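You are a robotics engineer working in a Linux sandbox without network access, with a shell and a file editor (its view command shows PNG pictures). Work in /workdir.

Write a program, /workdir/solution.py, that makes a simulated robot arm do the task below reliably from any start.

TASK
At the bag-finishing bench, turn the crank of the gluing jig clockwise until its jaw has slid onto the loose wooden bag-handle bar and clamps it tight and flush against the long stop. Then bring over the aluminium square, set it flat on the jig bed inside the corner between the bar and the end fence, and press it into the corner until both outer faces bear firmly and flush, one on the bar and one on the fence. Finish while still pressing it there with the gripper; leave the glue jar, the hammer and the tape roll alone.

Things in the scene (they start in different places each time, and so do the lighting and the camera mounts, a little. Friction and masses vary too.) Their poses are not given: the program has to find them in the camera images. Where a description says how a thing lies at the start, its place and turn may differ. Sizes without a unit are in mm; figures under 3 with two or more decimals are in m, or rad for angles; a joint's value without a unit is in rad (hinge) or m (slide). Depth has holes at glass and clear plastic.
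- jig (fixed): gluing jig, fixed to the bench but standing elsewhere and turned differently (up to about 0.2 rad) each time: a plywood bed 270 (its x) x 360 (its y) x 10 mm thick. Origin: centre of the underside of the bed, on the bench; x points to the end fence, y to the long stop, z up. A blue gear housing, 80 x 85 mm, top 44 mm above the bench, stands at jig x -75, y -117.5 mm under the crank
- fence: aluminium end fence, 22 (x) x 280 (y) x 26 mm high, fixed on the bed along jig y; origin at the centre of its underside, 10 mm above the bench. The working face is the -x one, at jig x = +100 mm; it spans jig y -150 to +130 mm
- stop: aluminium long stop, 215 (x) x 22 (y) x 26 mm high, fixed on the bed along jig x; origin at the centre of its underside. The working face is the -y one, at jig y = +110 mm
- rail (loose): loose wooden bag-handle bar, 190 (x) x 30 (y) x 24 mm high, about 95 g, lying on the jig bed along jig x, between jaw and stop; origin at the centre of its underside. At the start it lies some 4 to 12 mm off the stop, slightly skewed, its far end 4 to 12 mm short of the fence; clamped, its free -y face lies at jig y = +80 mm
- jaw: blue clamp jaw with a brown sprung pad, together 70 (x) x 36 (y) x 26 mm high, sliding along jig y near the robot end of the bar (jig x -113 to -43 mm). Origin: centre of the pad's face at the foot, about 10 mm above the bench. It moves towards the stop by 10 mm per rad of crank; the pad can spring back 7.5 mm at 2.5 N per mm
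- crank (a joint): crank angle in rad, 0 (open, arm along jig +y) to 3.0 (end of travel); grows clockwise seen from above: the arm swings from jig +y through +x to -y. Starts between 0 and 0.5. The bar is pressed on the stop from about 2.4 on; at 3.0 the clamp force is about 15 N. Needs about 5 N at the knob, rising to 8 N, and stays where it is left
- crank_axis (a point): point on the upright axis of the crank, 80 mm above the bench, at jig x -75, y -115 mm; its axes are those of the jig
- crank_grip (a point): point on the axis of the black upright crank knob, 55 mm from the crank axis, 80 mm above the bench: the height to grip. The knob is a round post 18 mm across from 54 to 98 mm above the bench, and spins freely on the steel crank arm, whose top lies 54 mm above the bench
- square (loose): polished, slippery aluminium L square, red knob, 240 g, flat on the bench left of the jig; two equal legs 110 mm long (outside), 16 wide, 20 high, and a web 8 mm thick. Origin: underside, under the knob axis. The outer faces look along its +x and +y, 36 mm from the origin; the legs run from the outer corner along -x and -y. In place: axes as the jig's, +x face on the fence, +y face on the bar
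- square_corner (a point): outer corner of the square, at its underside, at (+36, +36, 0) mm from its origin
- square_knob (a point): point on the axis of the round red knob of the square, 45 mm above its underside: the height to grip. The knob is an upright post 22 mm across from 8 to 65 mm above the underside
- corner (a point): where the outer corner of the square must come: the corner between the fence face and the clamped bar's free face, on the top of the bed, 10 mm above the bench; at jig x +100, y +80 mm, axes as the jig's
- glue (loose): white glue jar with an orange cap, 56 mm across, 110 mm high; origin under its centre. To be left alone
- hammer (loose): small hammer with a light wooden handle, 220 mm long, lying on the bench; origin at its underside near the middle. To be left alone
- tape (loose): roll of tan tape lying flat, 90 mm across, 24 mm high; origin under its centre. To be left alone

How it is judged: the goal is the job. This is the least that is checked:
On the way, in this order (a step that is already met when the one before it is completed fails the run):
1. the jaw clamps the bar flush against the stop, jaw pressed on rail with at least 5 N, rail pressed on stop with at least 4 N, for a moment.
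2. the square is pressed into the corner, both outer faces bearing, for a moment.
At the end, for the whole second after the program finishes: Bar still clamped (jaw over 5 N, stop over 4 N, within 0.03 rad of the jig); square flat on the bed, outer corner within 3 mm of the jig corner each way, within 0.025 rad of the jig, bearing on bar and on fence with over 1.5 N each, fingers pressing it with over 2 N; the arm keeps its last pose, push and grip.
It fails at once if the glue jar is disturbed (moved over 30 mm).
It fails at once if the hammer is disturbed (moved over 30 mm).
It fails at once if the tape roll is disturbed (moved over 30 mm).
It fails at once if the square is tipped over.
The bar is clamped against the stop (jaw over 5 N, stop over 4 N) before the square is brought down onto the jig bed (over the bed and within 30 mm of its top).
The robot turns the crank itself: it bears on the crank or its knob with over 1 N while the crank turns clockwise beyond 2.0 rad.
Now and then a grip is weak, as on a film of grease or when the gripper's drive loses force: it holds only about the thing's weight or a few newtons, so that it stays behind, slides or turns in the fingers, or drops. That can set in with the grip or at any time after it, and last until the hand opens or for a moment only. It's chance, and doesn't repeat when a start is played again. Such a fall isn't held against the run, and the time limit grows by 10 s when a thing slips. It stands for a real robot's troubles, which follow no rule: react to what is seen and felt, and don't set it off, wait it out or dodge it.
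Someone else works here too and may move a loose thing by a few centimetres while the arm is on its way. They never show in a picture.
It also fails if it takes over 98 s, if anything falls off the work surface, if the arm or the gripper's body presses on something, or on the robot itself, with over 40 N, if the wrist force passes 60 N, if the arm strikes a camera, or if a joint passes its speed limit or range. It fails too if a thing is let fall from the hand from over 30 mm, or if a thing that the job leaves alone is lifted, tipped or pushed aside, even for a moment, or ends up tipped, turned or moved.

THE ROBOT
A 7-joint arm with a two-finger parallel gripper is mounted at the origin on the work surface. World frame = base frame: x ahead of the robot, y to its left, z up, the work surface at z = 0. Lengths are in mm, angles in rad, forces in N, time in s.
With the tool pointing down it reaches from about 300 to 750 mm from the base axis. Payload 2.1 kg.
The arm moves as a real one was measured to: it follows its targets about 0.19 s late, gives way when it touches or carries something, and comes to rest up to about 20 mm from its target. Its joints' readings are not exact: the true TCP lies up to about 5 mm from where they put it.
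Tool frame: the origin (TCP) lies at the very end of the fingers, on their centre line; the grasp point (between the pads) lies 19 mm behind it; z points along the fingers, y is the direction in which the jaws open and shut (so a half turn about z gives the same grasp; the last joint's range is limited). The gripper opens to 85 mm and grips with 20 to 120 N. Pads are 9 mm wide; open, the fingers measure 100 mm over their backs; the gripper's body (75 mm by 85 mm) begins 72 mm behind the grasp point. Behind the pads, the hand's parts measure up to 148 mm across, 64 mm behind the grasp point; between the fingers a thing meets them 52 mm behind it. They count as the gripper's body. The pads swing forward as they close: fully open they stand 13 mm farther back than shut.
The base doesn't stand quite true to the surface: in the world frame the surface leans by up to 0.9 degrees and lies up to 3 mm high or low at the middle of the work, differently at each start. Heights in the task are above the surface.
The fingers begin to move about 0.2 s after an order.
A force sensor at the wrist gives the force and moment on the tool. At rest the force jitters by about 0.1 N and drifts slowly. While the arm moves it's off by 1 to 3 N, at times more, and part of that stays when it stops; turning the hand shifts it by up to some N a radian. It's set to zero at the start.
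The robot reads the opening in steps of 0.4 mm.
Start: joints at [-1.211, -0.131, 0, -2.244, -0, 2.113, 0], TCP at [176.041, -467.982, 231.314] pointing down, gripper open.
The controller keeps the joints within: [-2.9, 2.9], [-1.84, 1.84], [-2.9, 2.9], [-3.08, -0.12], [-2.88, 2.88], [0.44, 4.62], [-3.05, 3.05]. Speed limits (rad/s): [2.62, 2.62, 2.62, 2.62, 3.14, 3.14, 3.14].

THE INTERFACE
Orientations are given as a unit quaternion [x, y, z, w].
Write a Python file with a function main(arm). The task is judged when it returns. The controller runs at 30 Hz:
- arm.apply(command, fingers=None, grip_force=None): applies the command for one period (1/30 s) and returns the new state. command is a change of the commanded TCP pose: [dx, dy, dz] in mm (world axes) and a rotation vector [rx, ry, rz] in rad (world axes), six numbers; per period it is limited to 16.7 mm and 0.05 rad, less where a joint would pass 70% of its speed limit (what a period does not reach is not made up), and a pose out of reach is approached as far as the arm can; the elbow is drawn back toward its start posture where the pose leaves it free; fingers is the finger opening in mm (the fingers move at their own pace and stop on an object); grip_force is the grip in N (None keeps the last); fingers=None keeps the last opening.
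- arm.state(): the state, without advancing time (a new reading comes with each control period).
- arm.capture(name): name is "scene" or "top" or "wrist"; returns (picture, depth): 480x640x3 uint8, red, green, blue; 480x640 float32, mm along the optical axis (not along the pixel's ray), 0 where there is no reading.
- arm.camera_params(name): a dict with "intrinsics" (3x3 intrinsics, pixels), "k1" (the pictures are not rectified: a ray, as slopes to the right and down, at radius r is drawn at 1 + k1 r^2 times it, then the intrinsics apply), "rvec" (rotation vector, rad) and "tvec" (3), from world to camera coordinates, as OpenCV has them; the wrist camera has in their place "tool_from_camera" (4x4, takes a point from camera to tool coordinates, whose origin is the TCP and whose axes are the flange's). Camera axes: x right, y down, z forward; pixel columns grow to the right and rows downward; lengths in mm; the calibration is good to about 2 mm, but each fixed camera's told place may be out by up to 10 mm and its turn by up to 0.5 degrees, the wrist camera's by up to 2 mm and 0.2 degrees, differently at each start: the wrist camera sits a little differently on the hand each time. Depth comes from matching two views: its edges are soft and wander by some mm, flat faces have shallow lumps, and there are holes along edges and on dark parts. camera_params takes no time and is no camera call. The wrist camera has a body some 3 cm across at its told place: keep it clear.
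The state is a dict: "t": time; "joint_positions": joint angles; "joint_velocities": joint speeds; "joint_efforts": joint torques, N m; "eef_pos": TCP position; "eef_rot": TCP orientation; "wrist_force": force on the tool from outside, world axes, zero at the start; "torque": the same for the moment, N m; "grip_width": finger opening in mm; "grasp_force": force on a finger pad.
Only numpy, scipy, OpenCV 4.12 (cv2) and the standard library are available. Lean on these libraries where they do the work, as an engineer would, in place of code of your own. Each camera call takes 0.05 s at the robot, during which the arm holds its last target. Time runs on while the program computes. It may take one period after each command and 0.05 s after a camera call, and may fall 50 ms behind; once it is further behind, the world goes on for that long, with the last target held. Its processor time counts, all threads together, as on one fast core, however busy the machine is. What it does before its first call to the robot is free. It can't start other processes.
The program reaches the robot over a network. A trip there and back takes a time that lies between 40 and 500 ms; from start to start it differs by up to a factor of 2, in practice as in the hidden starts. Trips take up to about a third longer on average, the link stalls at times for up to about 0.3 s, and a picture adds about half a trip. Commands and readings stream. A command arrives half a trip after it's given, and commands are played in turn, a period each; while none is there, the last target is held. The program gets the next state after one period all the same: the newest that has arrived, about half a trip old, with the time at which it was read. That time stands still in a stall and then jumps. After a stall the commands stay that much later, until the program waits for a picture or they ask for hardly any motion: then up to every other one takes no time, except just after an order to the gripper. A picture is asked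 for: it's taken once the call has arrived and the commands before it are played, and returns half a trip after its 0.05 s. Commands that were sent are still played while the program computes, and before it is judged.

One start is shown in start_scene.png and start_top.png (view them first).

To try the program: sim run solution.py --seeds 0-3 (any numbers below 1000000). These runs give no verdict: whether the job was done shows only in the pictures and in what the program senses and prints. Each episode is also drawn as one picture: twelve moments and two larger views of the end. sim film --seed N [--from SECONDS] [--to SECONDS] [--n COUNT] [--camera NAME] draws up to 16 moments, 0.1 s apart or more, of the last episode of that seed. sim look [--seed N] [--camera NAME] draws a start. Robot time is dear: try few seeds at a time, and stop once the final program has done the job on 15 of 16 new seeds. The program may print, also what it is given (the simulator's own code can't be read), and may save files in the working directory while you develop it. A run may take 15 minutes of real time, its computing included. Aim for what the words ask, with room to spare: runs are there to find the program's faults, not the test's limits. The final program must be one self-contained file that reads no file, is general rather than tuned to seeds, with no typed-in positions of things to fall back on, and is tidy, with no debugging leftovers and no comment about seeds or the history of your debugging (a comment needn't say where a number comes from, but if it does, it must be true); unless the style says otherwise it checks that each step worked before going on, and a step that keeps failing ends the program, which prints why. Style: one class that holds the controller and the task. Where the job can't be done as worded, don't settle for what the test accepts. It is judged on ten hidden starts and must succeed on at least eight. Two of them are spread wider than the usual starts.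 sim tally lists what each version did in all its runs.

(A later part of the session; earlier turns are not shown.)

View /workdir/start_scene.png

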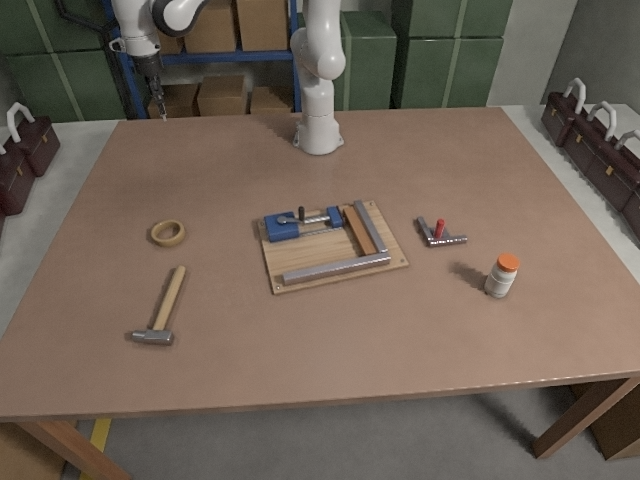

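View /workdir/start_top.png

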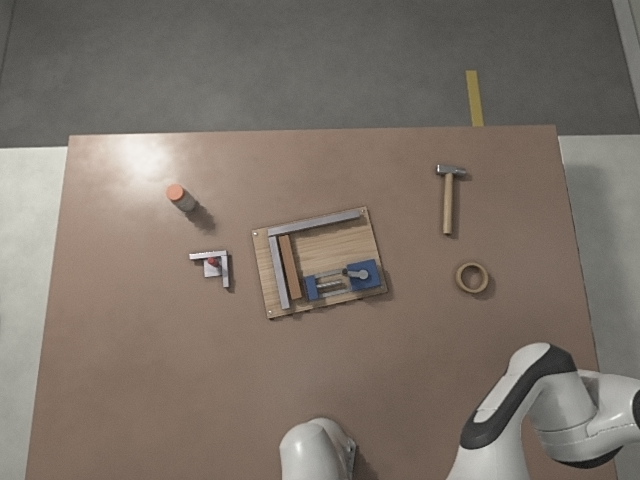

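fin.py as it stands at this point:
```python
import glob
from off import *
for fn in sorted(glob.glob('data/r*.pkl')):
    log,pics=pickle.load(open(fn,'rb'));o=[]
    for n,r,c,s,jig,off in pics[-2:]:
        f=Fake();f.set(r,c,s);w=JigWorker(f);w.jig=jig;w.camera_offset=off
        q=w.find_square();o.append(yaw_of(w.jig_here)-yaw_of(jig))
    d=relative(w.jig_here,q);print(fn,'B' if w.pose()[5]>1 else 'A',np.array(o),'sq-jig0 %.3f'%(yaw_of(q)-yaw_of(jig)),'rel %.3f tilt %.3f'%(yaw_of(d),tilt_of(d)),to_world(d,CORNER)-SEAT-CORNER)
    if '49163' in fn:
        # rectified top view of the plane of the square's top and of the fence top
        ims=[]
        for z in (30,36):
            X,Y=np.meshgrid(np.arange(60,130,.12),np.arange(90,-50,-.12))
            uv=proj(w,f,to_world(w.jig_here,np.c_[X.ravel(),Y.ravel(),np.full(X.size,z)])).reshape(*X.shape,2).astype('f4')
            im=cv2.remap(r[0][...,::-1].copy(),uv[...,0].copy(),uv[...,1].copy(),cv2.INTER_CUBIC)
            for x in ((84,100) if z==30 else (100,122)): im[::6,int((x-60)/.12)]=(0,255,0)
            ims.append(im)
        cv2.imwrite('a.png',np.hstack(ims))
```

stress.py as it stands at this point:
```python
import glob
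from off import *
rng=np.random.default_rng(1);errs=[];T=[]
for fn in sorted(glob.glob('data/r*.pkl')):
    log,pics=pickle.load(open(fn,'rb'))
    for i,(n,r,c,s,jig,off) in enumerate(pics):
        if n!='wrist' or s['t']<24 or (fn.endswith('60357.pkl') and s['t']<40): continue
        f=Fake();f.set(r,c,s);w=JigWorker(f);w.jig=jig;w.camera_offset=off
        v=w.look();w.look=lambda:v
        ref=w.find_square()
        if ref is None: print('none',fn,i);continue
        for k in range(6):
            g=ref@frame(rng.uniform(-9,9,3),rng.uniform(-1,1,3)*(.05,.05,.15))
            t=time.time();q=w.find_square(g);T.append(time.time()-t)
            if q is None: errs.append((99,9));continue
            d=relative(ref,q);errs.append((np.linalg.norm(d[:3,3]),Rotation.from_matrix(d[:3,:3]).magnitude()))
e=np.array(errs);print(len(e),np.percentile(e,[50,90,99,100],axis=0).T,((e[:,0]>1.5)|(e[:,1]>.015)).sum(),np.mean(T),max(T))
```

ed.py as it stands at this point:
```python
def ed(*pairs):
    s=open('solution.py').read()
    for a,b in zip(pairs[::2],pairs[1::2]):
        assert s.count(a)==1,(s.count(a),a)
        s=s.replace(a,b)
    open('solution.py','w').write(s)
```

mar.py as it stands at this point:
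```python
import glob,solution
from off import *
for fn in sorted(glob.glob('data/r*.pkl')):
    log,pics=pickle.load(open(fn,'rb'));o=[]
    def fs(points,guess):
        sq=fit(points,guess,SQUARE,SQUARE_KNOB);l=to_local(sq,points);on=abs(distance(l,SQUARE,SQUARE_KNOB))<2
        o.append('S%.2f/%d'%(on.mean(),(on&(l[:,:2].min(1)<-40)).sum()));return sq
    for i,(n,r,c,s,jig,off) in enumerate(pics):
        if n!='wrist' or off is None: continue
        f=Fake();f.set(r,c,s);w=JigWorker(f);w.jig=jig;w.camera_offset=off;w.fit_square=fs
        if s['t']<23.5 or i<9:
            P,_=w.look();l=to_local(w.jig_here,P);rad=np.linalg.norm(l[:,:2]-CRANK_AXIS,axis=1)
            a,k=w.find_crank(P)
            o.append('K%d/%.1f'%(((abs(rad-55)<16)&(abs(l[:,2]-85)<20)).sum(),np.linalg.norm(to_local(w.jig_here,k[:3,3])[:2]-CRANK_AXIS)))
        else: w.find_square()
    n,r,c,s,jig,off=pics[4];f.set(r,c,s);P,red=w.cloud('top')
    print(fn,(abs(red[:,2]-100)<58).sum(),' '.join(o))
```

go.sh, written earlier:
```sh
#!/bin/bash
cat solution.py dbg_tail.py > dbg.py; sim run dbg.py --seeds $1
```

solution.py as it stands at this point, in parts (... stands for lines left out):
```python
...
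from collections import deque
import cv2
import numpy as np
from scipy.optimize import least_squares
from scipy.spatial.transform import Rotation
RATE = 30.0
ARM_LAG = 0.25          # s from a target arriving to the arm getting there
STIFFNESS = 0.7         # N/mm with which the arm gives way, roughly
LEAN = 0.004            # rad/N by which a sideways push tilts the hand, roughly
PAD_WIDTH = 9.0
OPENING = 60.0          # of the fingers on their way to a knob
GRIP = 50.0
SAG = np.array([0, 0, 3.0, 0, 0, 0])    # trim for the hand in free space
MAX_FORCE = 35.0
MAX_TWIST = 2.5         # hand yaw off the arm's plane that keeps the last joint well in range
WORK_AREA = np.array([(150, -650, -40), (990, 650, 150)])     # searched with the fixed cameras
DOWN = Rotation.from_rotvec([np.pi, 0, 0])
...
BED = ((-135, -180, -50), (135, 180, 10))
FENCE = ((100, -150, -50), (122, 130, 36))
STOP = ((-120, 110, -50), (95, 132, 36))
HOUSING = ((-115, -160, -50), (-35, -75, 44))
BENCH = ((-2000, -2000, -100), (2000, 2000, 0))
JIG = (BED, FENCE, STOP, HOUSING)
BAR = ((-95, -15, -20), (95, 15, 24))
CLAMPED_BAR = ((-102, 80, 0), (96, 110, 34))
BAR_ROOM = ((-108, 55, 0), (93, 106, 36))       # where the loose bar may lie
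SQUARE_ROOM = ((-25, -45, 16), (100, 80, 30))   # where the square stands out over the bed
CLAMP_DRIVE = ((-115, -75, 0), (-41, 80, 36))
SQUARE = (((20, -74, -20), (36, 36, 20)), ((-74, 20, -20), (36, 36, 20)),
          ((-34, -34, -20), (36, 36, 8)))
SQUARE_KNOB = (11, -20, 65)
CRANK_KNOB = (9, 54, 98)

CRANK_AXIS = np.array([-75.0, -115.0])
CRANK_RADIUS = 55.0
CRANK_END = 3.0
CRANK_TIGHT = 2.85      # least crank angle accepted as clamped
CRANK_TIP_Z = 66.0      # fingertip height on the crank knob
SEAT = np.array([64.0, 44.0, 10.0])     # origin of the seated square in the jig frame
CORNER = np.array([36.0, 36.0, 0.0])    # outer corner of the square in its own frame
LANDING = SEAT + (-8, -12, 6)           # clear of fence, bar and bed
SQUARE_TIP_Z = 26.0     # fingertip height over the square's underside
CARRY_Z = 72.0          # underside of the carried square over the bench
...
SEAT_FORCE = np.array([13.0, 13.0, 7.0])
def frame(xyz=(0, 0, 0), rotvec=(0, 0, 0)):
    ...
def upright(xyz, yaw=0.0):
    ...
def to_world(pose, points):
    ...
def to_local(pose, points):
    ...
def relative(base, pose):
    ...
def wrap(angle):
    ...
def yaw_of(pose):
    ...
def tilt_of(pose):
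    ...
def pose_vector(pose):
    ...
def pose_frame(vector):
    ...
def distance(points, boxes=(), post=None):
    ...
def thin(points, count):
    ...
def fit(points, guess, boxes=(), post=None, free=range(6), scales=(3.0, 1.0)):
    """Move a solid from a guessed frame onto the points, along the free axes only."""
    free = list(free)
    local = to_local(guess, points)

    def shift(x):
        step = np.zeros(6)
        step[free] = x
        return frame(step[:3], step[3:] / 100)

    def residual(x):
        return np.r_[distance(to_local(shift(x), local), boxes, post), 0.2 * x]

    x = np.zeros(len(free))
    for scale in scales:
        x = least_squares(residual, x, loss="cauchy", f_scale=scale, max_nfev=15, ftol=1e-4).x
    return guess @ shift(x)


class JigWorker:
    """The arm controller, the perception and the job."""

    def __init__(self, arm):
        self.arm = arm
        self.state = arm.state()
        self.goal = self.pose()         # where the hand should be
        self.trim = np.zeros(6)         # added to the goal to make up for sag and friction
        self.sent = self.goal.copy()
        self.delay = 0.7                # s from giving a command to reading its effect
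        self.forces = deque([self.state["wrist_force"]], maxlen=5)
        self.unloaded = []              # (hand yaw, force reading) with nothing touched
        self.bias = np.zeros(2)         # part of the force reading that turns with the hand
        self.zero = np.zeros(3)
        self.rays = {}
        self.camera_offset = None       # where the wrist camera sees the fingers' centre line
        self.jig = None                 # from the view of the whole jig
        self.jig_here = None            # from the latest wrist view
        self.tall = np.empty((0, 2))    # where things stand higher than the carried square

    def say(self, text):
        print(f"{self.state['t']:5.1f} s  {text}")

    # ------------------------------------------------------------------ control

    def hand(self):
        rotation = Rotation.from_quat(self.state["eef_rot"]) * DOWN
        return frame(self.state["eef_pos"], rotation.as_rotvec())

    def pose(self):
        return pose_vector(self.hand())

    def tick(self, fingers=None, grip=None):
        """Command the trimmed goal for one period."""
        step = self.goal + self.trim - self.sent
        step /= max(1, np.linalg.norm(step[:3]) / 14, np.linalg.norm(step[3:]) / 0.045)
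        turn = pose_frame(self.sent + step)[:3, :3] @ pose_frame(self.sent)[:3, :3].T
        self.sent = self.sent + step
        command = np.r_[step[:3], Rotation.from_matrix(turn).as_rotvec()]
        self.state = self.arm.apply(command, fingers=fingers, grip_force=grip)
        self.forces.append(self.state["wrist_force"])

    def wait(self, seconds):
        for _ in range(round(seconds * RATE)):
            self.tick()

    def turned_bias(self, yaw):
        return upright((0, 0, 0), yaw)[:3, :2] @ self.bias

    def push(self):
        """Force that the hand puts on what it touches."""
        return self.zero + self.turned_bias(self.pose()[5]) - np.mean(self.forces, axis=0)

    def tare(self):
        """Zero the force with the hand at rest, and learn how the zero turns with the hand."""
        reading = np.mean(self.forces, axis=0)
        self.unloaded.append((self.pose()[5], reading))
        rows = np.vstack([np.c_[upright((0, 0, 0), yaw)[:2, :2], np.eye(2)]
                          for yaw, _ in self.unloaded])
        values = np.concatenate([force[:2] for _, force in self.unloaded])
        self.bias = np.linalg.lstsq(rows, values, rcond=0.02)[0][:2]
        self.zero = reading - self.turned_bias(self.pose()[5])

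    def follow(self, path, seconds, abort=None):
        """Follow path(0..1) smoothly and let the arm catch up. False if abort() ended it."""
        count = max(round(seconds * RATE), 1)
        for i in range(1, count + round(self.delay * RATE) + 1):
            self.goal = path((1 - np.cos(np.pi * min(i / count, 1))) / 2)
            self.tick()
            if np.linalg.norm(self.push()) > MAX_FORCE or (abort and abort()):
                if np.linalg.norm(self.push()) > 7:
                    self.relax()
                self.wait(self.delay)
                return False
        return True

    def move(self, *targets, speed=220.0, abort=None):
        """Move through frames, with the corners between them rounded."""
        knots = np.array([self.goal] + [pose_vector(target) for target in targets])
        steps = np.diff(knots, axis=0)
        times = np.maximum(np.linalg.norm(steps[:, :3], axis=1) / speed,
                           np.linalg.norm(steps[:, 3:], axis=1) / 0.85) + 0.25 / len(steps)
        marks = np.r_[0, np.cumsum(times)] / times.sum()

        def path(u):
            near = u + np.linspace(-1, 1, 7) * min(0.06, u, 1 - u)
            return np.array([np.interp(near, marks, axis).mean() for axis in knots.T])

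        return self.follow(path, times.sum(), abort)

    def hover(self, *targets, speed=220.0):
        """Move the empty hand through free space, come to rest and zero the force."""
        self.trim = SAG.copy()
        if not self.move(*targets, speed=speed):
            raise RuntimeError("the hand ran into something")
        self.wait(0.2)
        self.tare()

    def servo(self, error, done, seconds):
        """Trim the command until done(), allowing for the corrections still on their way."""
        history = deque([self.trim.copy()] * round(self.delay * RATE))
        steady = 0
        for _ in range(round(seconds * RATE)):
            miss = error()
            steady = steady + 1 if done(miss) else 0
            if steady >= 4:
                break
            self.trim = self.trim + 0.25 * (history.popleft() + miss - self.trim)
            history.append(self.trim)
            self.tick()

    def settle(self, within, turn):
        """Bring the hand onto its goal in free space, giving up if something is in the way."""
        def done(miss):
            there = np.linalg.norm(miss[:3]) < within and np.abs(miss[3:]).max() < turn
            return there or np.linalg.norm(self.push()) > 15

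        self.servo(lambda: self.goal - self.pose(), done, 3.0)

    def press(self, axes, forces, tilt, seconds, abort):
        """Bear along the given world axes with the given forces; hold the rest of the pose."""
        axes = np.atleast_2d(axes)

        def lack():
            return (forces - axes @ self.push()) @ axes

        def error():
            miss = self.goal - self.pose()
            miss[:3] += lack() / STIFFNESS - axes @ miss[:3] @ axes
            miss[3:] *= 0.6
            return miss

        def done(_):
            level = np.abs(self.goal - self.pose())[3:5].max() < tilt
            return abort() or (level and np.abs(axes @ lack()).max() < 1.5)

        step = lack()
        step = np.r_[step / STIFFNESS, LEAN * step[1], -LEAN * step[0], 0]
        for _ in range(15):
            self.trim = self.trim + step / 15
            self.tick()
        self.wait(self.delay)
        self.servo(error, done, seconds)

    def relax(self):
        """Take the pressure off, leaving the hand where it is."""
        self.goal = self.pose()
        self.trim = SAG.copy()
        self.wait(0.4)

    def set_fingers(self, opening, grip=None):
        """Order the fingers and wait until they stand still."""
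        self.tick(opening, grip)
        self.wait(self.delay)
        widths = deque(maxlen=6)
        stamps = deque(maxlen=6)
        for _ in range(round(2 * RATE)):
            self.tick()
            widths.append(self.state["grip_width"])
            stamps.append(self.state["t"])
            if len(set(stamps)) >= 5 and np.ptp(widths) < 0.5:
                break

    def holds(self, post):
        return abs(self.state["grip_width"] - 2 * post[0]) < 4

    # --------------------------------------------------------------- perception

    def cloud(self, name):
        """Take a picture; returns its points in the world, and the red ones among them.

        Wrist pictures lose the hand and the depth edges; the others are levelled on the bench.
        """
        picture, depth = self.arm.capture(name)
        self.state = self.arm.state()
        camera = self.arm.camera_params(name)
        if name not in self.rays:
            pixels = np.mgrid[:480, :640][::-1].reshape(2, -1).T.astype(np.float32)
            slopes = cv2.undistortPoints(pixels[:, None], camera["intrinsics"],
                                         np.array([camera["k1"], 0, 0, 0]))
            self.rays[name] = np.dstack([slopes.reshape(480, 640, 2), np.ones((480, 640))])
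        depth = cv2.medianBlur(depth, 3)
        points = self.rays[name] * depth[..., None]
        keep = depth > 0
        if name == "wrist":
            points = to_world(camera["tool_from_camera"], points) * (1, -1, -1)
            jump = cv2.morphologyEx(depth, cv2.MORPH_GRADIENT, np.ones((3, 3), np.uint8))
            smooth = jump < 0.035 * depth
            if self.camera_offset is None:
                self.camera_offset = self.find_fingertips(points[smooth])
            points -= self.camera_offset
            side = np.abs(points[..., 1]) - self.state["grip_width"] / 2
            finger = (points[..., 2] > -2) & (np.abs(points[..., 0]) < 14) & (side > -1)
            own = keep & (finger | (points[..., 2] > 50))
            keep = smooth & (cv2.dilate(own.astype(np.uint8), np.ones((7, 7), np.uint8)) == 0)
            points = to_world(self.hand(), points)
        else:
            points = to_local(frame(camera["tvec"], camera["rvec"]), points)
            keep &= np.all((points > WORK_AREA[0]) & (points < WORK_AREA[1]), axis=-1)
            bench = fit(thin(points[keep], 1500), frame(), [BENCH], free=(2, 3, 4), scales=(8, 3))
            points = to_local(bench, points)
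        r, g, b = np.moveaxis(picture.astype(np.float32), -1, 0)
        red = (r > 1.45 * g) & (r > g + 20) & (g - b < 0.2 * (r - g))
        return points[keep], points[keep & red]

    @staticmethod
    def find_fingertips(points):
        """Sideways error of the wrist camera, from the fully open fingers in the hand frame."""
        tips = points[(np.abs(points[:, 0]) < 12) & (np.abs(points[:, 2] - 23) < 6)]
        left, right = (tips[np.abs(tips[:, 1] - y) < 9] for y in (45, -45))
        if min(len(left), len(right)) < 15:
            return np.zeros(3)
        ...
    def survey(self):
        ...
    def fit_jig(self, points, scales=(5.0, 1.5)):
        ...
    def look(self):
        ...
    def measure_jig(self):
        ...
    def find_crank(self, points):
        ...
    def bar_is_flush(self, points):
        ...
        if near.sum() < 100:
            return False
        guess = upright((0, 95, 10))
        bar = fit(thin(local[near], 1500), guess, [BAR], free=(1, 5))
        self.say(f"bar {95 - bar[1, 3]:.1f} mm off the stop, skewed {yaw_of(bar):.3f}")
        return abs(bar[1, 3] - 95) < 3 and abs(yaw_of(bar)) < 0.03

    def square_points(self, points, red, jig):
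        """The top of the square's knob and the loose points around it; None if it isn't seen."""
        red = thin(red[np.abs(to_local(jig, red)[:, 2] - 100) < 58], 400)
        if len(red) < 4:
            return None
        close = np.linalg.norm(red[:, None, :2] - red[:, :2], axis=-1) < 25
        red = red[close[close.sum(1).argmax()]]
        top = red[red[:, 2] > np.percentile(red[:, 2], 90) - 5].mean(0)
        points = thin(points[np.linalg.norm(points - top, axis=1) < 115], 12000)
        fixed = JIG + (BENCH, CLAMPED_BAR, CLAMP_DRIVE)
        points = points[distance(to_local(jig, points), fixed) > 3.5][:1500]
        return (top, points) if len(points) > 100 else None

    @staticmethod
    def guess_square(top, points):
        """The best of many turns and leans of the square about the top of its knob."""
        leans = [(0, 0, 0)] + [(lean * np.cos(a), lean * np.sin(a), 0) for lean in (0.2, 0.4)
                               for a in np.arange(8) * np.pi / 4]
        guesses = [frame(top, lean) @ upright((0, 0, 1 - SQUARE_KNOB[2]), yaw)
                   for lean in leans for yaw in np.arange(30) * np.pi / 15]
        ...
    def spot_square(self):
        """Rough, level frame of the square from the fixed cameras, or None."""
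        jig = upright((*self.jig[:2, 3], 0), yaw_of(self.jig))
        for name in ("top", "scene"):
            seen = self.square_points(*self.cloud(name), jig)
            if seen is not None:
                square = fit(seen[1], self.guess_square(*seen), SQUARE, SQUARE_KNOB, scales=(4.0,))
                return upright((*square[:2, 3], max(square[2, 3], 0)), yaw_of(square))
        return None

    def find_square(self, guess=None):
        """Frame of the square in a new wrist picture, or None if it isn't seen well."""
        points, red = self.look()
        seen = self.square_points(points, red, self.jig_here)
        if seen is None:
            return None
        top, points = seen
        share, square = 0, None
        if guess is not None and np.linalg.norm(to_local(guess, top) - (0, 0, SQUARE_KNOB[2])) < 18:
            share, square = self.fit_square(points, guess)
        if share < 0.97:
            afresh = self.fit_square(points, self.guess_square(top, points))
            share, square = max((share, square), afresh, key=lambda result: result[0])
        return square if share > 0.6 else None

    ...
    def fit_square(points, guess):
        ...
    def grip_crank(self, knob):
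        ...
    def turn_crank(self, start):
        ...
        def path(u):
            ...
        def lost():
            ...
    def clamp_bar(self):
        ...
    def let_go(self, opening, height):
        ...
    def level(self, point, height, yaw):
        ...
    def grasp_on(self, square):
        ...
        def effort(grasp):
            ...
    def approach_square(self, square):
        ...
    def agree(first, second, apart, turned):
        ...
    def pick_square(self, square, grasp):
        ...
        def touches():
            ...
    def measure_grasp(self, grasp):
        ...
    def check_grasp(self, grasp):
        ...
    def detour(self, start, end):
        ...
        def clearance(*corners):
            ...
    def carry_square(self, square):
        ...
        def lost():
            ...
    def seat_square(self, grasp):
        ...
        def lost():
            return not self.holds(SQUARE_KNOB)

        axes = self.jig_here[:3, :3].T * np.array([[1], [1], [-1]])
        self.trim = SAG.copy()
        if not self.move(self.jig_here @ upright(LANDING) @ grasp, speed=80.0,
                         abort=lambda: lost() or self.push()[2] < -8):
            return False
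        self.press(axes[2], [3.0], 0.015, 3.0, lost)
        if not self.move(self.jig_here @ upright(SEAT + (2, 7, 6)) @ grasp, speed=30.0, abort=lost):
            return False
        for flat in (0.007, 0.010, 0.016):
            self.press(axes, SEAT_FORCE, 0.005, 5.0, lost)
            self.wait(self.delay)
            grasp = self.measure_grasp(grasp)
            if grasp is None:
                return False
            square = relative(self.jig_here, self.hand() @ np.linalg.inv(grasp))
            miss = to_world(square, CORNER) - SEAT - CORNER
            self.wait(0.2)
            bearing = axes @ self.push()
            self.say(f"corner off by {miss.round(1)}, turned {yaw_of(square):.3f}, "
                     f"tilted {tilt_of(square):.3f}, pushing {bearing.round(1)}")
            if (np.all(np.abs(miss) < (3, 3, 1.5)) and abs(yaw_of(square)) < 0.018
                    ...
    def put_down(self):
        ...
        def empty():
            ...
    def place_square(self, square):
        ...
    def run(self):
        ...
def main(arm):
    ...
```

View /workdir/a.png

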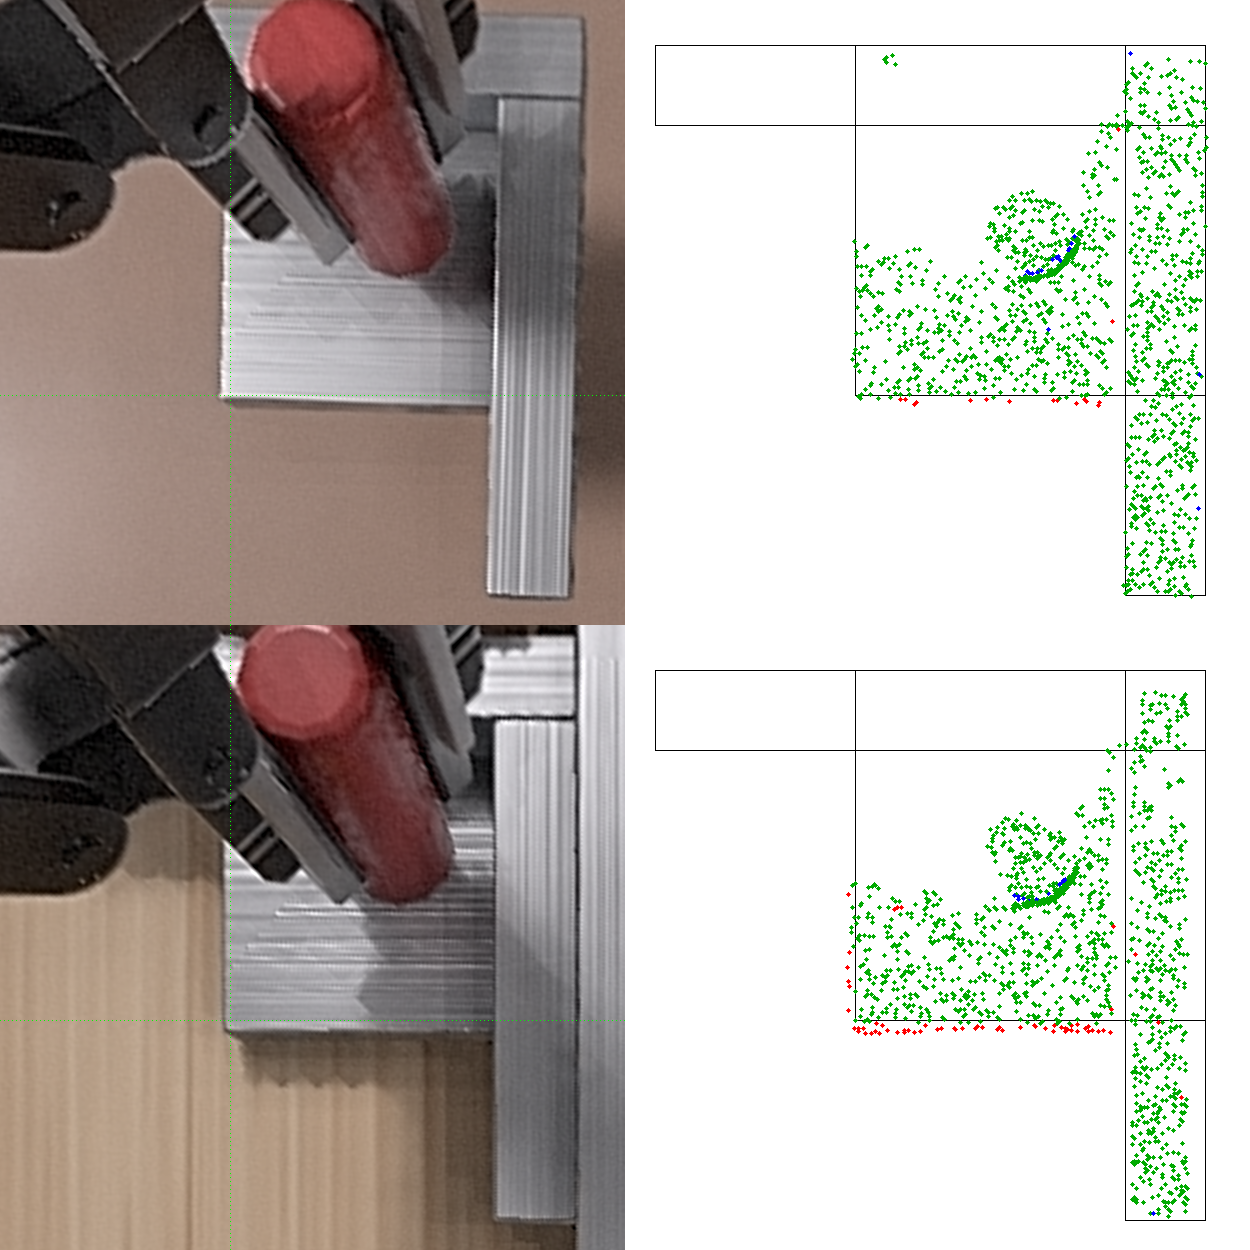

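```bash
cd /workdir; export OMP_NUM_THREADS=1; sed -i 's/((-34, -34, -20), (36, 36, 8))/((-36, -36, -20), (36, 36, 8))/' solution.py; python3 fin.py; python3 stress.py
```

```text
data/r1883.pkl A [-0.003  0.001] sq-jig0 -0.005 rel -0.006 tilt 0.010 [0.359 1.272 0.016]
data/r49163.pkl B [0.001 0.006] sq-jig0 0.013 rel 0.007 tilt 0.003 [-0.246  1.157 -0.07 ]
data/r53240.pkl A [-0.005  0.003] sq-jig0 0.001 rel -0.002 tilt 0.004 [ 0.168  1.2   -0.081]
data/r57953.pkl B [0.003 0.004] sq-jig0 0.008 rel 0.005 tilt 0.002 [-0.575  0.944  0.03 ]
data/r60357.pkl A [-0.001  0.003] sq-jig0 -0.003 rel -0.006 tilt 0.001 [ 0.667  1.485 -0.072]
data/r697.pkl A [-0.003  0.004] sq-jig0 -0.008 rel -0.012 tilt 0.002 [ 0.712  0.965 -0.071]
data/r8902.pkl A [-0.002  0.004] sq-jig0 -0.004 rel -0.009 tilt 0.001 [ 0.61   1.364 -0.04 ]
data/r99180.pkl A [-0.001  0.002] sq-jig0 -0.004 rel -0.006 tilt 0.003 [ 0.487  0.888 -0.016]
none data/r697.pkl 8
none data/r99180.pkl 8
324 [[0.003 0.014 0.126 1.209]
 [0.    0.001 0.016 0.026]] 10 0.06341999474866891 0.09269857406616211
```

```bash
cd /workdir; export OMP_NUM_THREADS=1; python3 - <<'E'
from ed import ed
ed('def square_points(self, points, red, jig):','def square_points(self, points, red, jig, noise):',
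'fixed) > 3.5]','fixed) > noise]',
'*self.cloud(name), jig)','*self.cloud(name), jig, noise=3.5)',
'self.square_points(points, red, self.jig_here)','self.square_points(points, red, self.jig_here, noise=2.0)',
'abs(yaw_of(square)) < 0.018','abs(yaw_of(square)) < 0.02',
'''    def square_points(self, points,''','''    @staticmethod
    def square_points(points,''')
E
python3 fin.py; python3 stress.py; python3 mar.py
```

```text
data/r1883.pkl A [-0.003  0.001] sq-jig0 -0.004 rel -0.006 tilt 0.010 [0.338 1.262 0.005]
data/r49163.pkl B [0.001 0.006] sq-jig0 0.014 rel 0.008 tilt 0.003 [-0.296  1.18  -0.069]
data/r53240.pkl A [-0.005  0.003] sq-jig0 0.001 rel -0.003 tilt 0.004 [ 0.17   1.189 -0.051]
data/r57953.pkl B [0.003 0.004] sq-jig0 0.008 rel 0.004 tilt 0.002 [-0.559  0.869  0.02 ]
data/r60357.pkl A [-0.001  0.003] sq-jig0 -0.002 rel -0.005 tilt 0.001 [ 0.612  1.48  -0.072]
data/r697.pkl A [-0.003  0.004] sq-jig0 -0.008 rel -0.012 tilt 0.002 [ 0.692  0.961 -0.064]
data/r8902.pkl A [-0.002  0.004] sq-jig0 -0.005 rel -0.009 tilt 0.001 [ 0.646  1.356 -0.037]
data/r99180.pkl A [-0.001  0.002] sq-jig0 -0.004 rel -0.007 tilt 0.004 [ 0.528  0.857 -0.035]
none data/r697.pkl 8
none data/r99180.pkl 8
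324 [[0.003 0.013 0.068 0.112]
 [0.    0.001 0.014 0.026]] 3 0.0652823794035264 0.09608149528503418
Traceback (most recent call last):
  File "/workdir/mar.py", line 15, in <module>
    else: w.find_square()
          ~~~~~~~~~~~~~^^
  File "/workdir/solution.py", line 491, in find_square
    share, square = max((share, square), afresh, key=lambda result: result[0])
                    ~~~^^^^^^^^^^^^^^^^^^^^^^^^^^^^^^^^^^^^^^^^^^^^^^^^^^^^^^^
ValueError: The truth value of an array with more than one element is ambiguous. Use a.any() or a.all()
```

```bash
cd /workdir; awk 'length>100{print FNR}' solution.py; sim run solution.py --seeds 200-207 | grep -v "jig at\|drawn"
```

```text
seed 200: ran (45.3 s, 2.06 s of it while the program computed)
  peaks (forces smoothed over 0.04 s; joint_speed as a share of its limit): {'wrist_N': 20.76, 'joint_speed': 0.45}
  printed:
      0.3 s  jig near (532, 36), turned -0.14; delay 0.36 s
      5.0 s  crank at 0.04
     23.2 s  crank at 2.99
     23.2 s  bar -0.6 mm off the stop, skewed -0.002
     26.0 s  square at [541.1 304.3  -1.2], turned 2.99, tilted 0.02
     43.9 s  corner off by [-0.8  1.6 -0. ], turned -0.004, tilted 0.007, pushing [14.2 13.   8.2]
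     43.9 s  done: the bar is clamped and the square is pressed into the corner
seed 201: ran (44.26 s, 1.94 s of it while the program computed)
  peaks (forces smoothed over 0.04 s; joint_speed as a share of its limit): {'wrist_N': 19.5, 'joint_speed': 0.39}
  printed:
      0.3 s  jig near (500, -112), turned 0.02; delay 0.38 s
      4.5 s  crank at 0.46
     21.9 s  crank at 2.99
     21.9 s  bar -0.6 mm off the stop, skewed 0.001
     25.2 s  square at [496.5 290.3  -2. ], turned 1.03, tilted 0.01
     42.9 s  corner off by [0.4 0.9 0.1], turned -0.007, tilted 0.001, pushing [13.1 12.6  6.7]
     42.9 s  done: the bar is clamped and the square is pressed into the corner
seed 202: ran (47.94 s, 2.04 s of it while the program computed)
  peaks (forces smoothed over 0.04 s; joint_speed as a share of its limit): {'wrist_N': 18.42, 'joint_speed': 0.39}
  printed:
      0.3 s  jig near (600, -156), turned 0.06; delay 0.39 s
      4.9 s  crank at 0.11
     23.6 s  crank at 3.01
     23.6 s  bar -0.5 mm off the stop, skewed -0.002
     27.8 s  square at [469.9 179.8  -2.9], turned -3.04, tilted 0.01
     46.5 s  corner off by [ 0.6  1.1 -0. ], turned -0.008, tilted 0.001, pushing [12.2 12.   6.1]
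     46.5 s  done: the bar is clamped and the square is pressed into the corner
seed 203: ran (45.75 s, 2.04 s of it while the program computed)
  peaks (forces smoothed over 0.04 s; joint_speed as a share of its limit): {'wrist_N': 20.04, 'joint_speed': 0.49}; upsets: ['square was moved 23 mm at 25.7 s']
  printed:
      0.3 s  jig near (528, 4), turned -0.10; delay 0.38 s
      5.2 s  crank at 0.37
     23.4 s  crank at 3.00
     23.4 s  bar -0.6 mm off the stop, skewed -0.001
     27.0 s  square at [585.9 412.4  -4.5], turned -2.43, tilted 0.02
     44.4 s  corner off by [-0.   0.7 -0.1], turned -0.004, tilted 0.003, pushing [13.6 13.   7.8]
     44.4 s  done: the bar is clamped and the square is pressed into the corner
seed 204: ran (44.99 s, 2.12 s of it while the program computed)
  peaks (forces smoothed over 0.04 s; joint_speed as a share of its limit): {'wrist_N': 20.07, 'joint_speed': 0.38}
  printed:
      0.3 s  jig near (508, -8), turned -0.10; delay 0.38 s
      4.9 s  crank at 0.50
     22.4 s  crank at 3.01
     22.4 s  bar -0.9 mm off the stop, skewed 0.001
     25.6 s  square at [547.8 379.8   1.3], turned -0.90, tilted 0.01
     43.6 s  corner off by [-0.2  1.1  0. ], turned 0.010, tilted 0.002, pushing [13.  13.4  6.9]
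     43.6 s  done: the bar is clamped and the square is pressed into the corner
seed 205: ran (49.82 s, 2.29 s of it while the program computed)
  peaks (forces smoothed over 0.04 s; joint_speed as a share of its limit): {'wrist_N': 19.63, 'joint_speed': 0.45}; upsets: ['square was moved 21 mm at 25.6 s']
  printed:
      0.4 s  jig near (496, -20), turned -0.14; delay 0.44 s
      5.4 s  crank at 0.18
     23.9 s  crank at 3.00
     23.9 s  bar -0.9 mm off the stop, skewed 0.001
     27.0 s  square at [570.  253.    0.2], turned 3.04, tilted 0.01
     28.5 s  square at [569.6 253.1  -0.1], turned 3.04, tilted 0.01
     48.4 s  corner off by [-0.3  1.3 -0. ], turned 0.003, tilted 0.002, pushing [13.  12.9  7.2]
     48.4 s  done: the bar is clamped and the square is pressed into the corner
seed 206: ran (47.74 s, 1.97 s of it while the program computed)
  peaks (forces smoothed over 0.04 s; joint_speed as a share of its limit): {'wrist_N': 17.97, 'joint_speed': 0.39}; upsets: ['square was moved 22 mm at 25.2 s']
  printed:
      0.3 s  jig near (564, -160), turned -0.06; delay 0.41 s
      4.8 s  crank at 0.31
     22.8 s  crank at 3.00
     22.8 s  bar -0.9 mm off the stop, skewed -0.001
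     26.6 s  square at [418.5 317.4  -6.1], turned 1.77, tilted 0.02
     46.3 s  corner off by [ 0.7  1.1 -0. ], turned -0.010, tilted 0.002, pushing [11.6 12.1  5.2]
     46.3 s  done: the bar is clamped and the square is pressed into the corner
seed 207: ran (47.27 s, 2.46 s of it while the program computed)
  peaks (forces smoothed over 0.04 s; joint_speed as a share of its limit): {'wrist_N': 19.61, 'joint_speed': 0.51}; upsets: ['square was moved 16 mm at 24.6 s']
  printed:
      0.4 s  jig near (516, -72), turned 0.02; delay 0.41 s
      5.1 s  crank at 0.34
     23.1 s  crank at 3.01
     23.1 s  bar -0.5 mm off the stop, skewed -0.003
     26.3 s  square at [426.6 242.4   2.6], turned -1.56, tilted 0.02
     27.7 s  square at [426.8 242.1   2.4], turned -1.56, tilted 0.01
     45.8 s  corner off by [-0.2  2.2 -0. ], turned 0.005, tilted 0.002, pushing [13.1 13.2  6.9]
     45.8 s  done: the bar is clamped and the square is pressed into the corner
8 run
```

```bash
cd /workdir; sim run solution.py --seeds 208-215 | grep -v "jig at\|drawn"; sim tally | tail -4; python3 -c "
import cv2,numpy as np,glob
I=[]
for s in range(200,216):
    f=glob.glob('pics/film_*_%d.png'%s)[-1];i=cv2.resize(cv2.imread(f)[720:1060,100:520],(400,324),interpolation=cv2.INTER_AREA);cv2.putText(i,str(s),(5,20),0,.7,(0,255,255),2);I.append(i)
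cv2.imwrite('b.png',np.vstack([np.hstack(I[k:k+4]) for k in range(0,16,4)]))"
```

View /workdir/b.png

```text
seed 208: ran (49.4 s, 2.1 s of it while the program computed)
  peaks (forces smoothed over 0.04 s; joint_speed as a share of its limit): {'wrist_N': 19.75, 'joint_speed': 0.49}
  printed:
      0.4 s  jig near (544, 52), turned 0.02; delay 0.46 s
      5.7 s  crank at 0.13
     25.1 s  crank at 2.99
     25.1 s  bar -0.7 mm off the stop, skewed 0.002
     28.2 s  square at [411.8 320.9   3.8], turned -1.52, tilted 0.00
     47.9 s  corner off by [-0.6  1.3 -0.1], turned 0.000, tilted 0.002, pushing [12.8 13.3  6.9]
     47.9 s  done: the bar is clamped and the square is pressed into the corner
seed 209: ran (46.71 s, 1.93 s of it while the program computed)
  peaks (forces smoothed over 0.04 s; joint_speed as a share of its limit): {'wrist_N': 19.54, 'joint_speed': 0.49}
  printed:
      0.3 s  jig near (524, -8), turned -0.18; delay 0.37 s
      4.9 s  crank at 0.02
     23.1 s  crank at 3.02
     23.1 s  bar -0.7 mm off the stop, skewed 0.002
     26.4 s  square at [435.5 386.8  -0. ], turned 2.72, tilted 0.01
     45.3 s  corner off by [ 0.4  0.8 -0. ], turned 0.000, tilted 0.003, pushing [12.9 12.7  7.4]
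     45.3 s  done: the bar is clamped and the square is pressed into the corner
seed 210: ran (50.91 s, 1.97 s of it while the program computed)
  peaks (forces smoothed over 0.04 s; joint_speed as a share of its limit): {'wrist_N': 19.0, 'joint_speed': 0.37}; upsets: ['square was moved 23 mm at 26.0 s']
  printed:
      0.4 s  jig near (552, -120), turned 0.06; delay 0.47 s
      5.4 s  crank at 0.42
     23.9 s  crank at 2.99
     23.9 s  bar -1.0 mm off the stop, skewed -0.014
     27.6 s  square at [360.9 304.9  -3.3], turned 2.66, tilted 0.01
     49.5 s  corner off by [ 0.5  1.2 -0.1], turned -0.009, tilted 0.001, pushing [12.8 12.4  6.2]
     49.5 s  done: the bar is clamped and the square is pressed into the corner
seed 211: ran (48.13 s, 2.08 s of it while the program computed)
  peaks (forces smoothed over 0.04 s; joint_speed as a share of its limit): {'wrist_N': 19.05, 'joint_speed': 0.39}; upsets: ['square was moved 22 mm at 25.7 s']
  printed:
      0.4 s  jig near (504, -52), turned 0.06; delay 0.42 s
      5.1 s  crank at 0.07
     23.9 s  crank at 3.01
     23.9 s  bar -0.5 mm off the stop, skewed -0.006
     27.1 s  square at [560.5 315.7   0.3], turned 2.25, tilted 0.00
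     28.5 s  square at [560.6 315.7   0.5], turned 2.26, tilted 0.00
     46.7 s  corner off by [ 0.5  0.7 -0.1], turned -0.009, tilted 0.002, pushing [13.2 12.1  7.2]
     46.7 s  done: the bar is clamped and the square is pressed into the corner
seed 212: ran (54.39 s, 2.46 s of it while the program computed)
  peaks (forces smoothed over 0.04 s; joint_speed as a share of its limit): {'wrist_N': 18.8, 'joint_speed': 0.48}
  printed:
      0.3 s  jig near (564, -88), turned 0.10; delay 0.37 s
      4.8 s  crank at 0.12
     23.0 s  crank at 3.00
     23.0 s  bar -1.0 mm off the stop, skewed -0.002
     26.3 s  square at [426.7 303.7  -0.8], turned -0.48, tilted 0.03
     31.9 s  the square was missed, slipped or did not seat; taking it afresh
     35.8 s  square at [433.1 307.4  -0.6], turned -0.43, tilted 0.03
     53.0 s  corner off by [ 0.4  1.  -0. ], turned -0.009, tilted 0.001, pushing [12.1 13.   5.4]
     53.0 s  done: the bar is clamped and the square is pressed into the corner
seed 213: ran (44.18 s, 2.13 s of it while the program computed)
  peaks (forces smoothed over 0.04 s; joint_speed as a share of its limit): {'wrist_N': 19.24, 'joint_speed': 0.38}
  printed:
      0.5 s  jig near (584, -4), turned -0.02; delay 0.37 s
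      5.3 s  crank at 0.14
     23.1 s  crank at 3.01
     23.1 s  bar -1.0 mm off the stop, skewed -0.002
     26.2 s  square at [486.6 319.2  -0.3], turned 0.77, tilted 0.02
     42.8 s  corner off by [0.5 1.2 0. ], turned -0.005, tilted 0.002, pushing [13.  12.2  7.2]
     42.8 s  done: the bar is clamped and the square is pressed into the corner
seed 214: ran (49.64 s, 2.11 s of it while the program computed)
  peaks (forces smoothed over 0.04 s; joint_speed as a share of its limit): {'wrist_N': 20.49, 'joint_speed': 0.38}; upsets: ['square was moved 24 mm at 25.5 s']
  printed:
      0.3 s  jig near (536, -92), turned 0.14; delay 0.40 s
      4.9 s  crank at 0.24
     23.3 s  crank at 3.00
     23.3 s  bar -0.8 mm off the stop, skewed 0.006
     27.2 s  square at [512.2 400.6   4.2], turned 0.99, tilted 0.02
     28.6 s  square at [511.3 400.9   4. ], turned 0.99, tilted 0.02
     48.2 s  corner off by [ 0.6  1.1 -0.1], turned -0.009, tilted 0.002, pushing [13.6 12.9  6.8]
     48.2 s  done: the bar is clamped and the square is pressed into the corner
seed 215: ran (44.95 s, 1.97 s of it while the program computed)
  peaks (forces smoothed over 0.04 s; joint_speed as a share of its limit): {'wrist_N': 19.35, 'joint_speed': 0.39}; upsets: ['square was moved 25 mm at 24.0 s']
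  printed:
      0.3 s  jig near (528, -28), turned 0.14; delay 0.36 s
      4.8 s  crank at 0.45
     22.1 s  crank at 2.99
     22.1 s  bar -0.8 mm off the stop, skewed -0.001
     25.5 s  square at [365.2 386.   -1.9], turned 0.06, tilted 0.02
     43.6 s  corner off by [0.8 1.  0. ], turned -0.012, tilted 0.001, pushing [13.1 12.8  6.9]
     43.6 s  done: the bar is clamped and the square is pressed into the corner
8 run
version 7, inj.py: 1 runs, on seeds 10; peak wrist force 19 N, highest fall 35 mm, largest shift of a thing to be left alone 0 mm
version 8, solution.py: 6 runs, on seeds 100-105; peak wrist force 20 N, highest fall 0 mm, largest shift of a thing to be left alone 0 mm
version 9, dbg.py: 1 runs, on seeds 101; peak wrist force 20 N, highest fall 0 mm, largest shift of a thing to be left alone 0 mm
version 10, solution.py as it stands: 16 runs, on seeds 200-215; peak wrist force 21 N, highest fall 0 mm, largest shift of a thing to be left alone 0 mm
```

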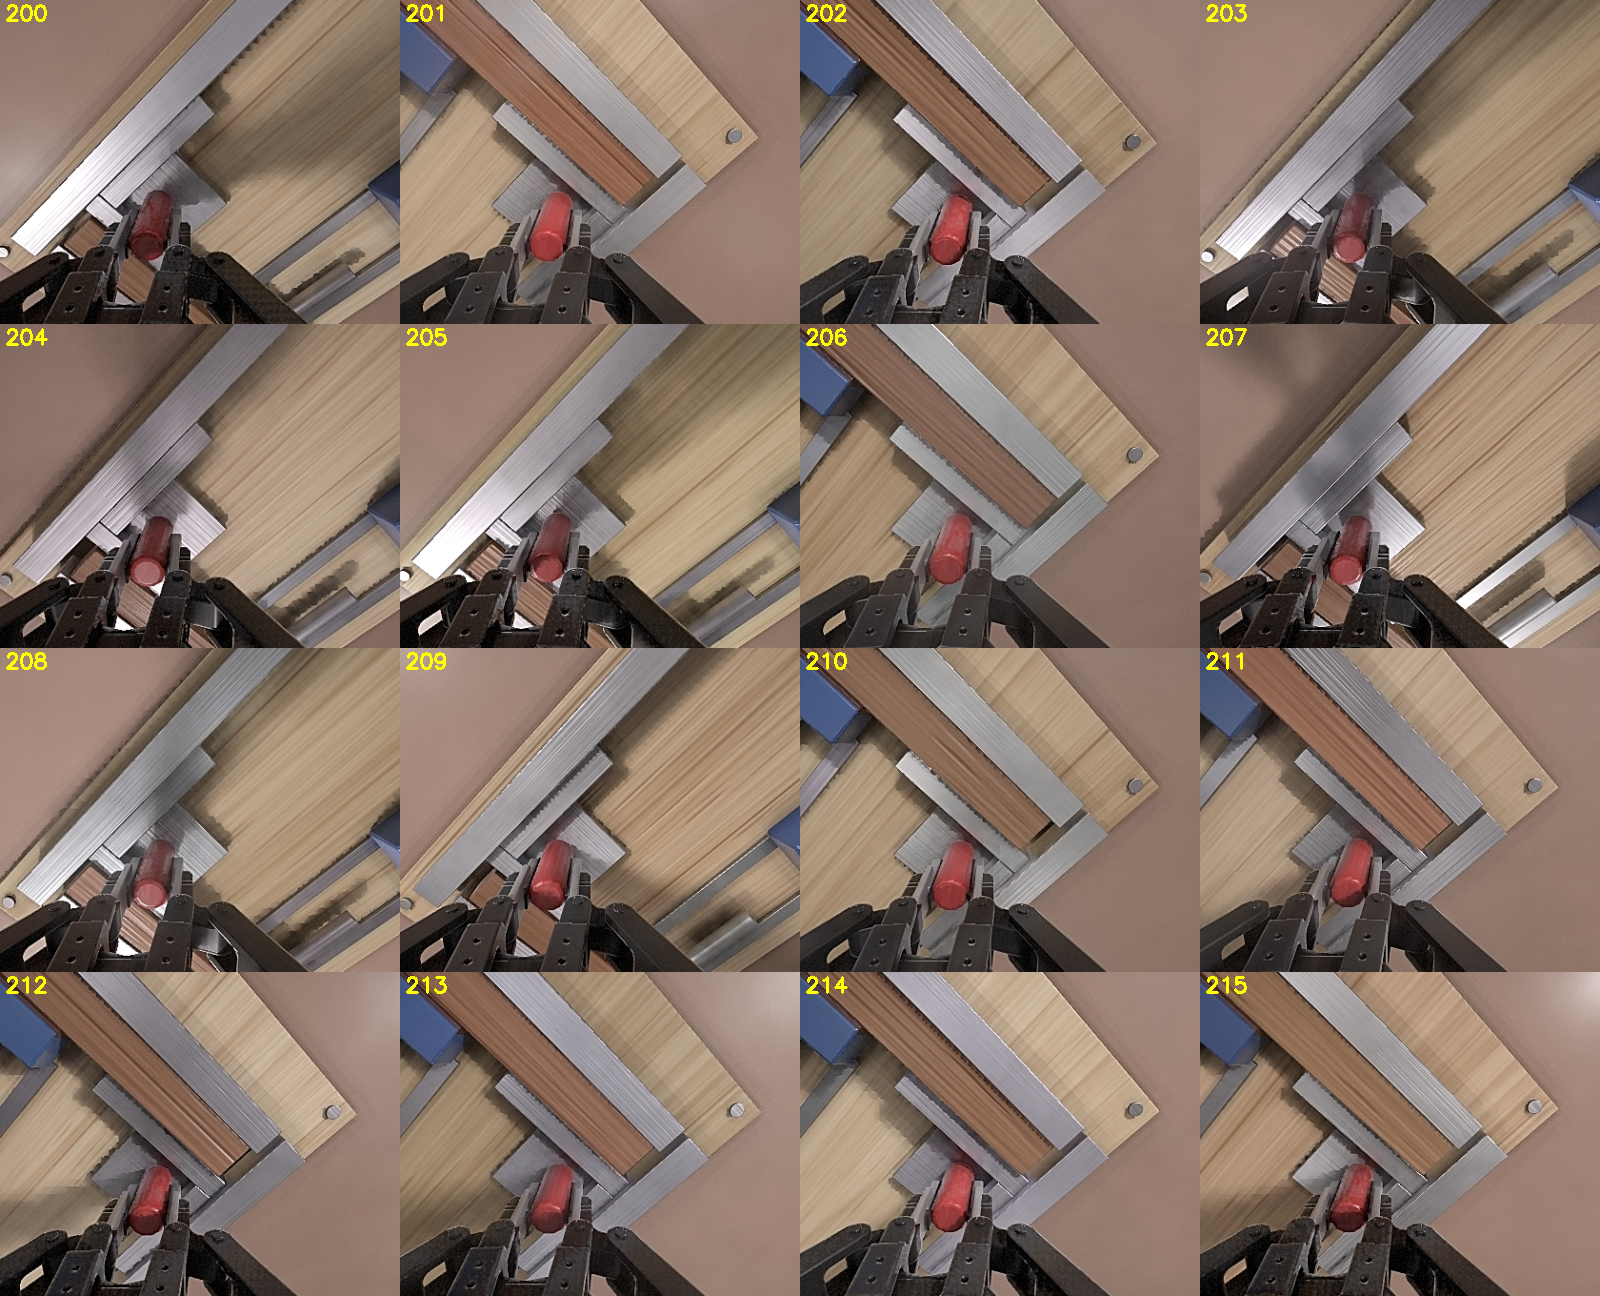

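```bash
cd /workdir; sim film --seed 212 --from 29.5 --to 33 --n 8 --camera wrist; cp $(ls -t pics/part_*_212.png | head -1) /tmp/p.png; mkdir -p dev; mv data probe.py v.py dbg*.py inj.* go.sh off.py show.py tr.py fing.py ed.py gf.py mar.py stress.py fin.py res.py a.png b.png dev/; rm -rf __pycache__; ls; grep -n "open(\|pickle\|seed" solution.py; sim tally | tail -1
```

View /tmp/p.png

```text
picture: /workdir/pics/part_3_212.png
dev
pics
solution.py
start_scene.png
start_top.png
version 10, solution.py as it stands: 16 runs, on seeds 200-215; peak wrist force 21 N, highest fall 0 mm, largest shift of a thing to be left alone 0 mm
```

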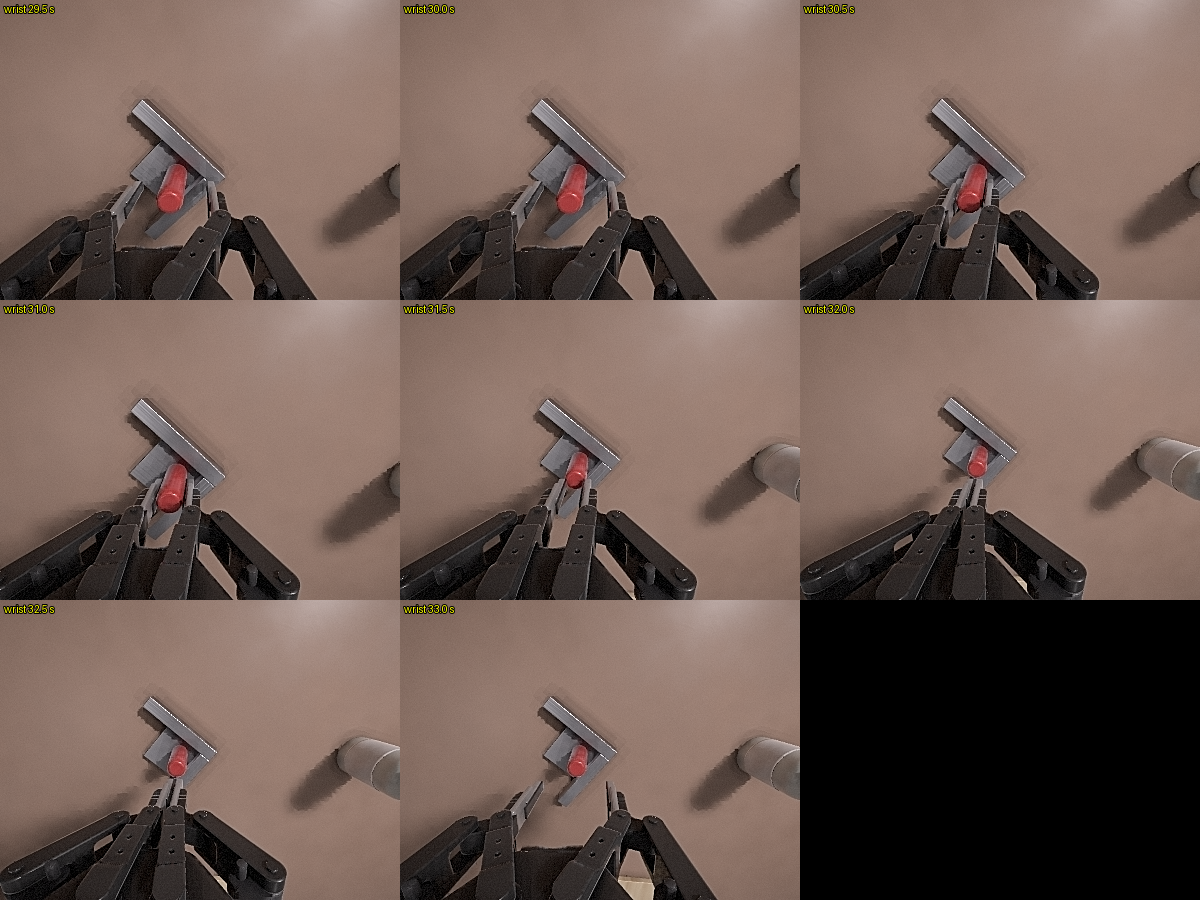

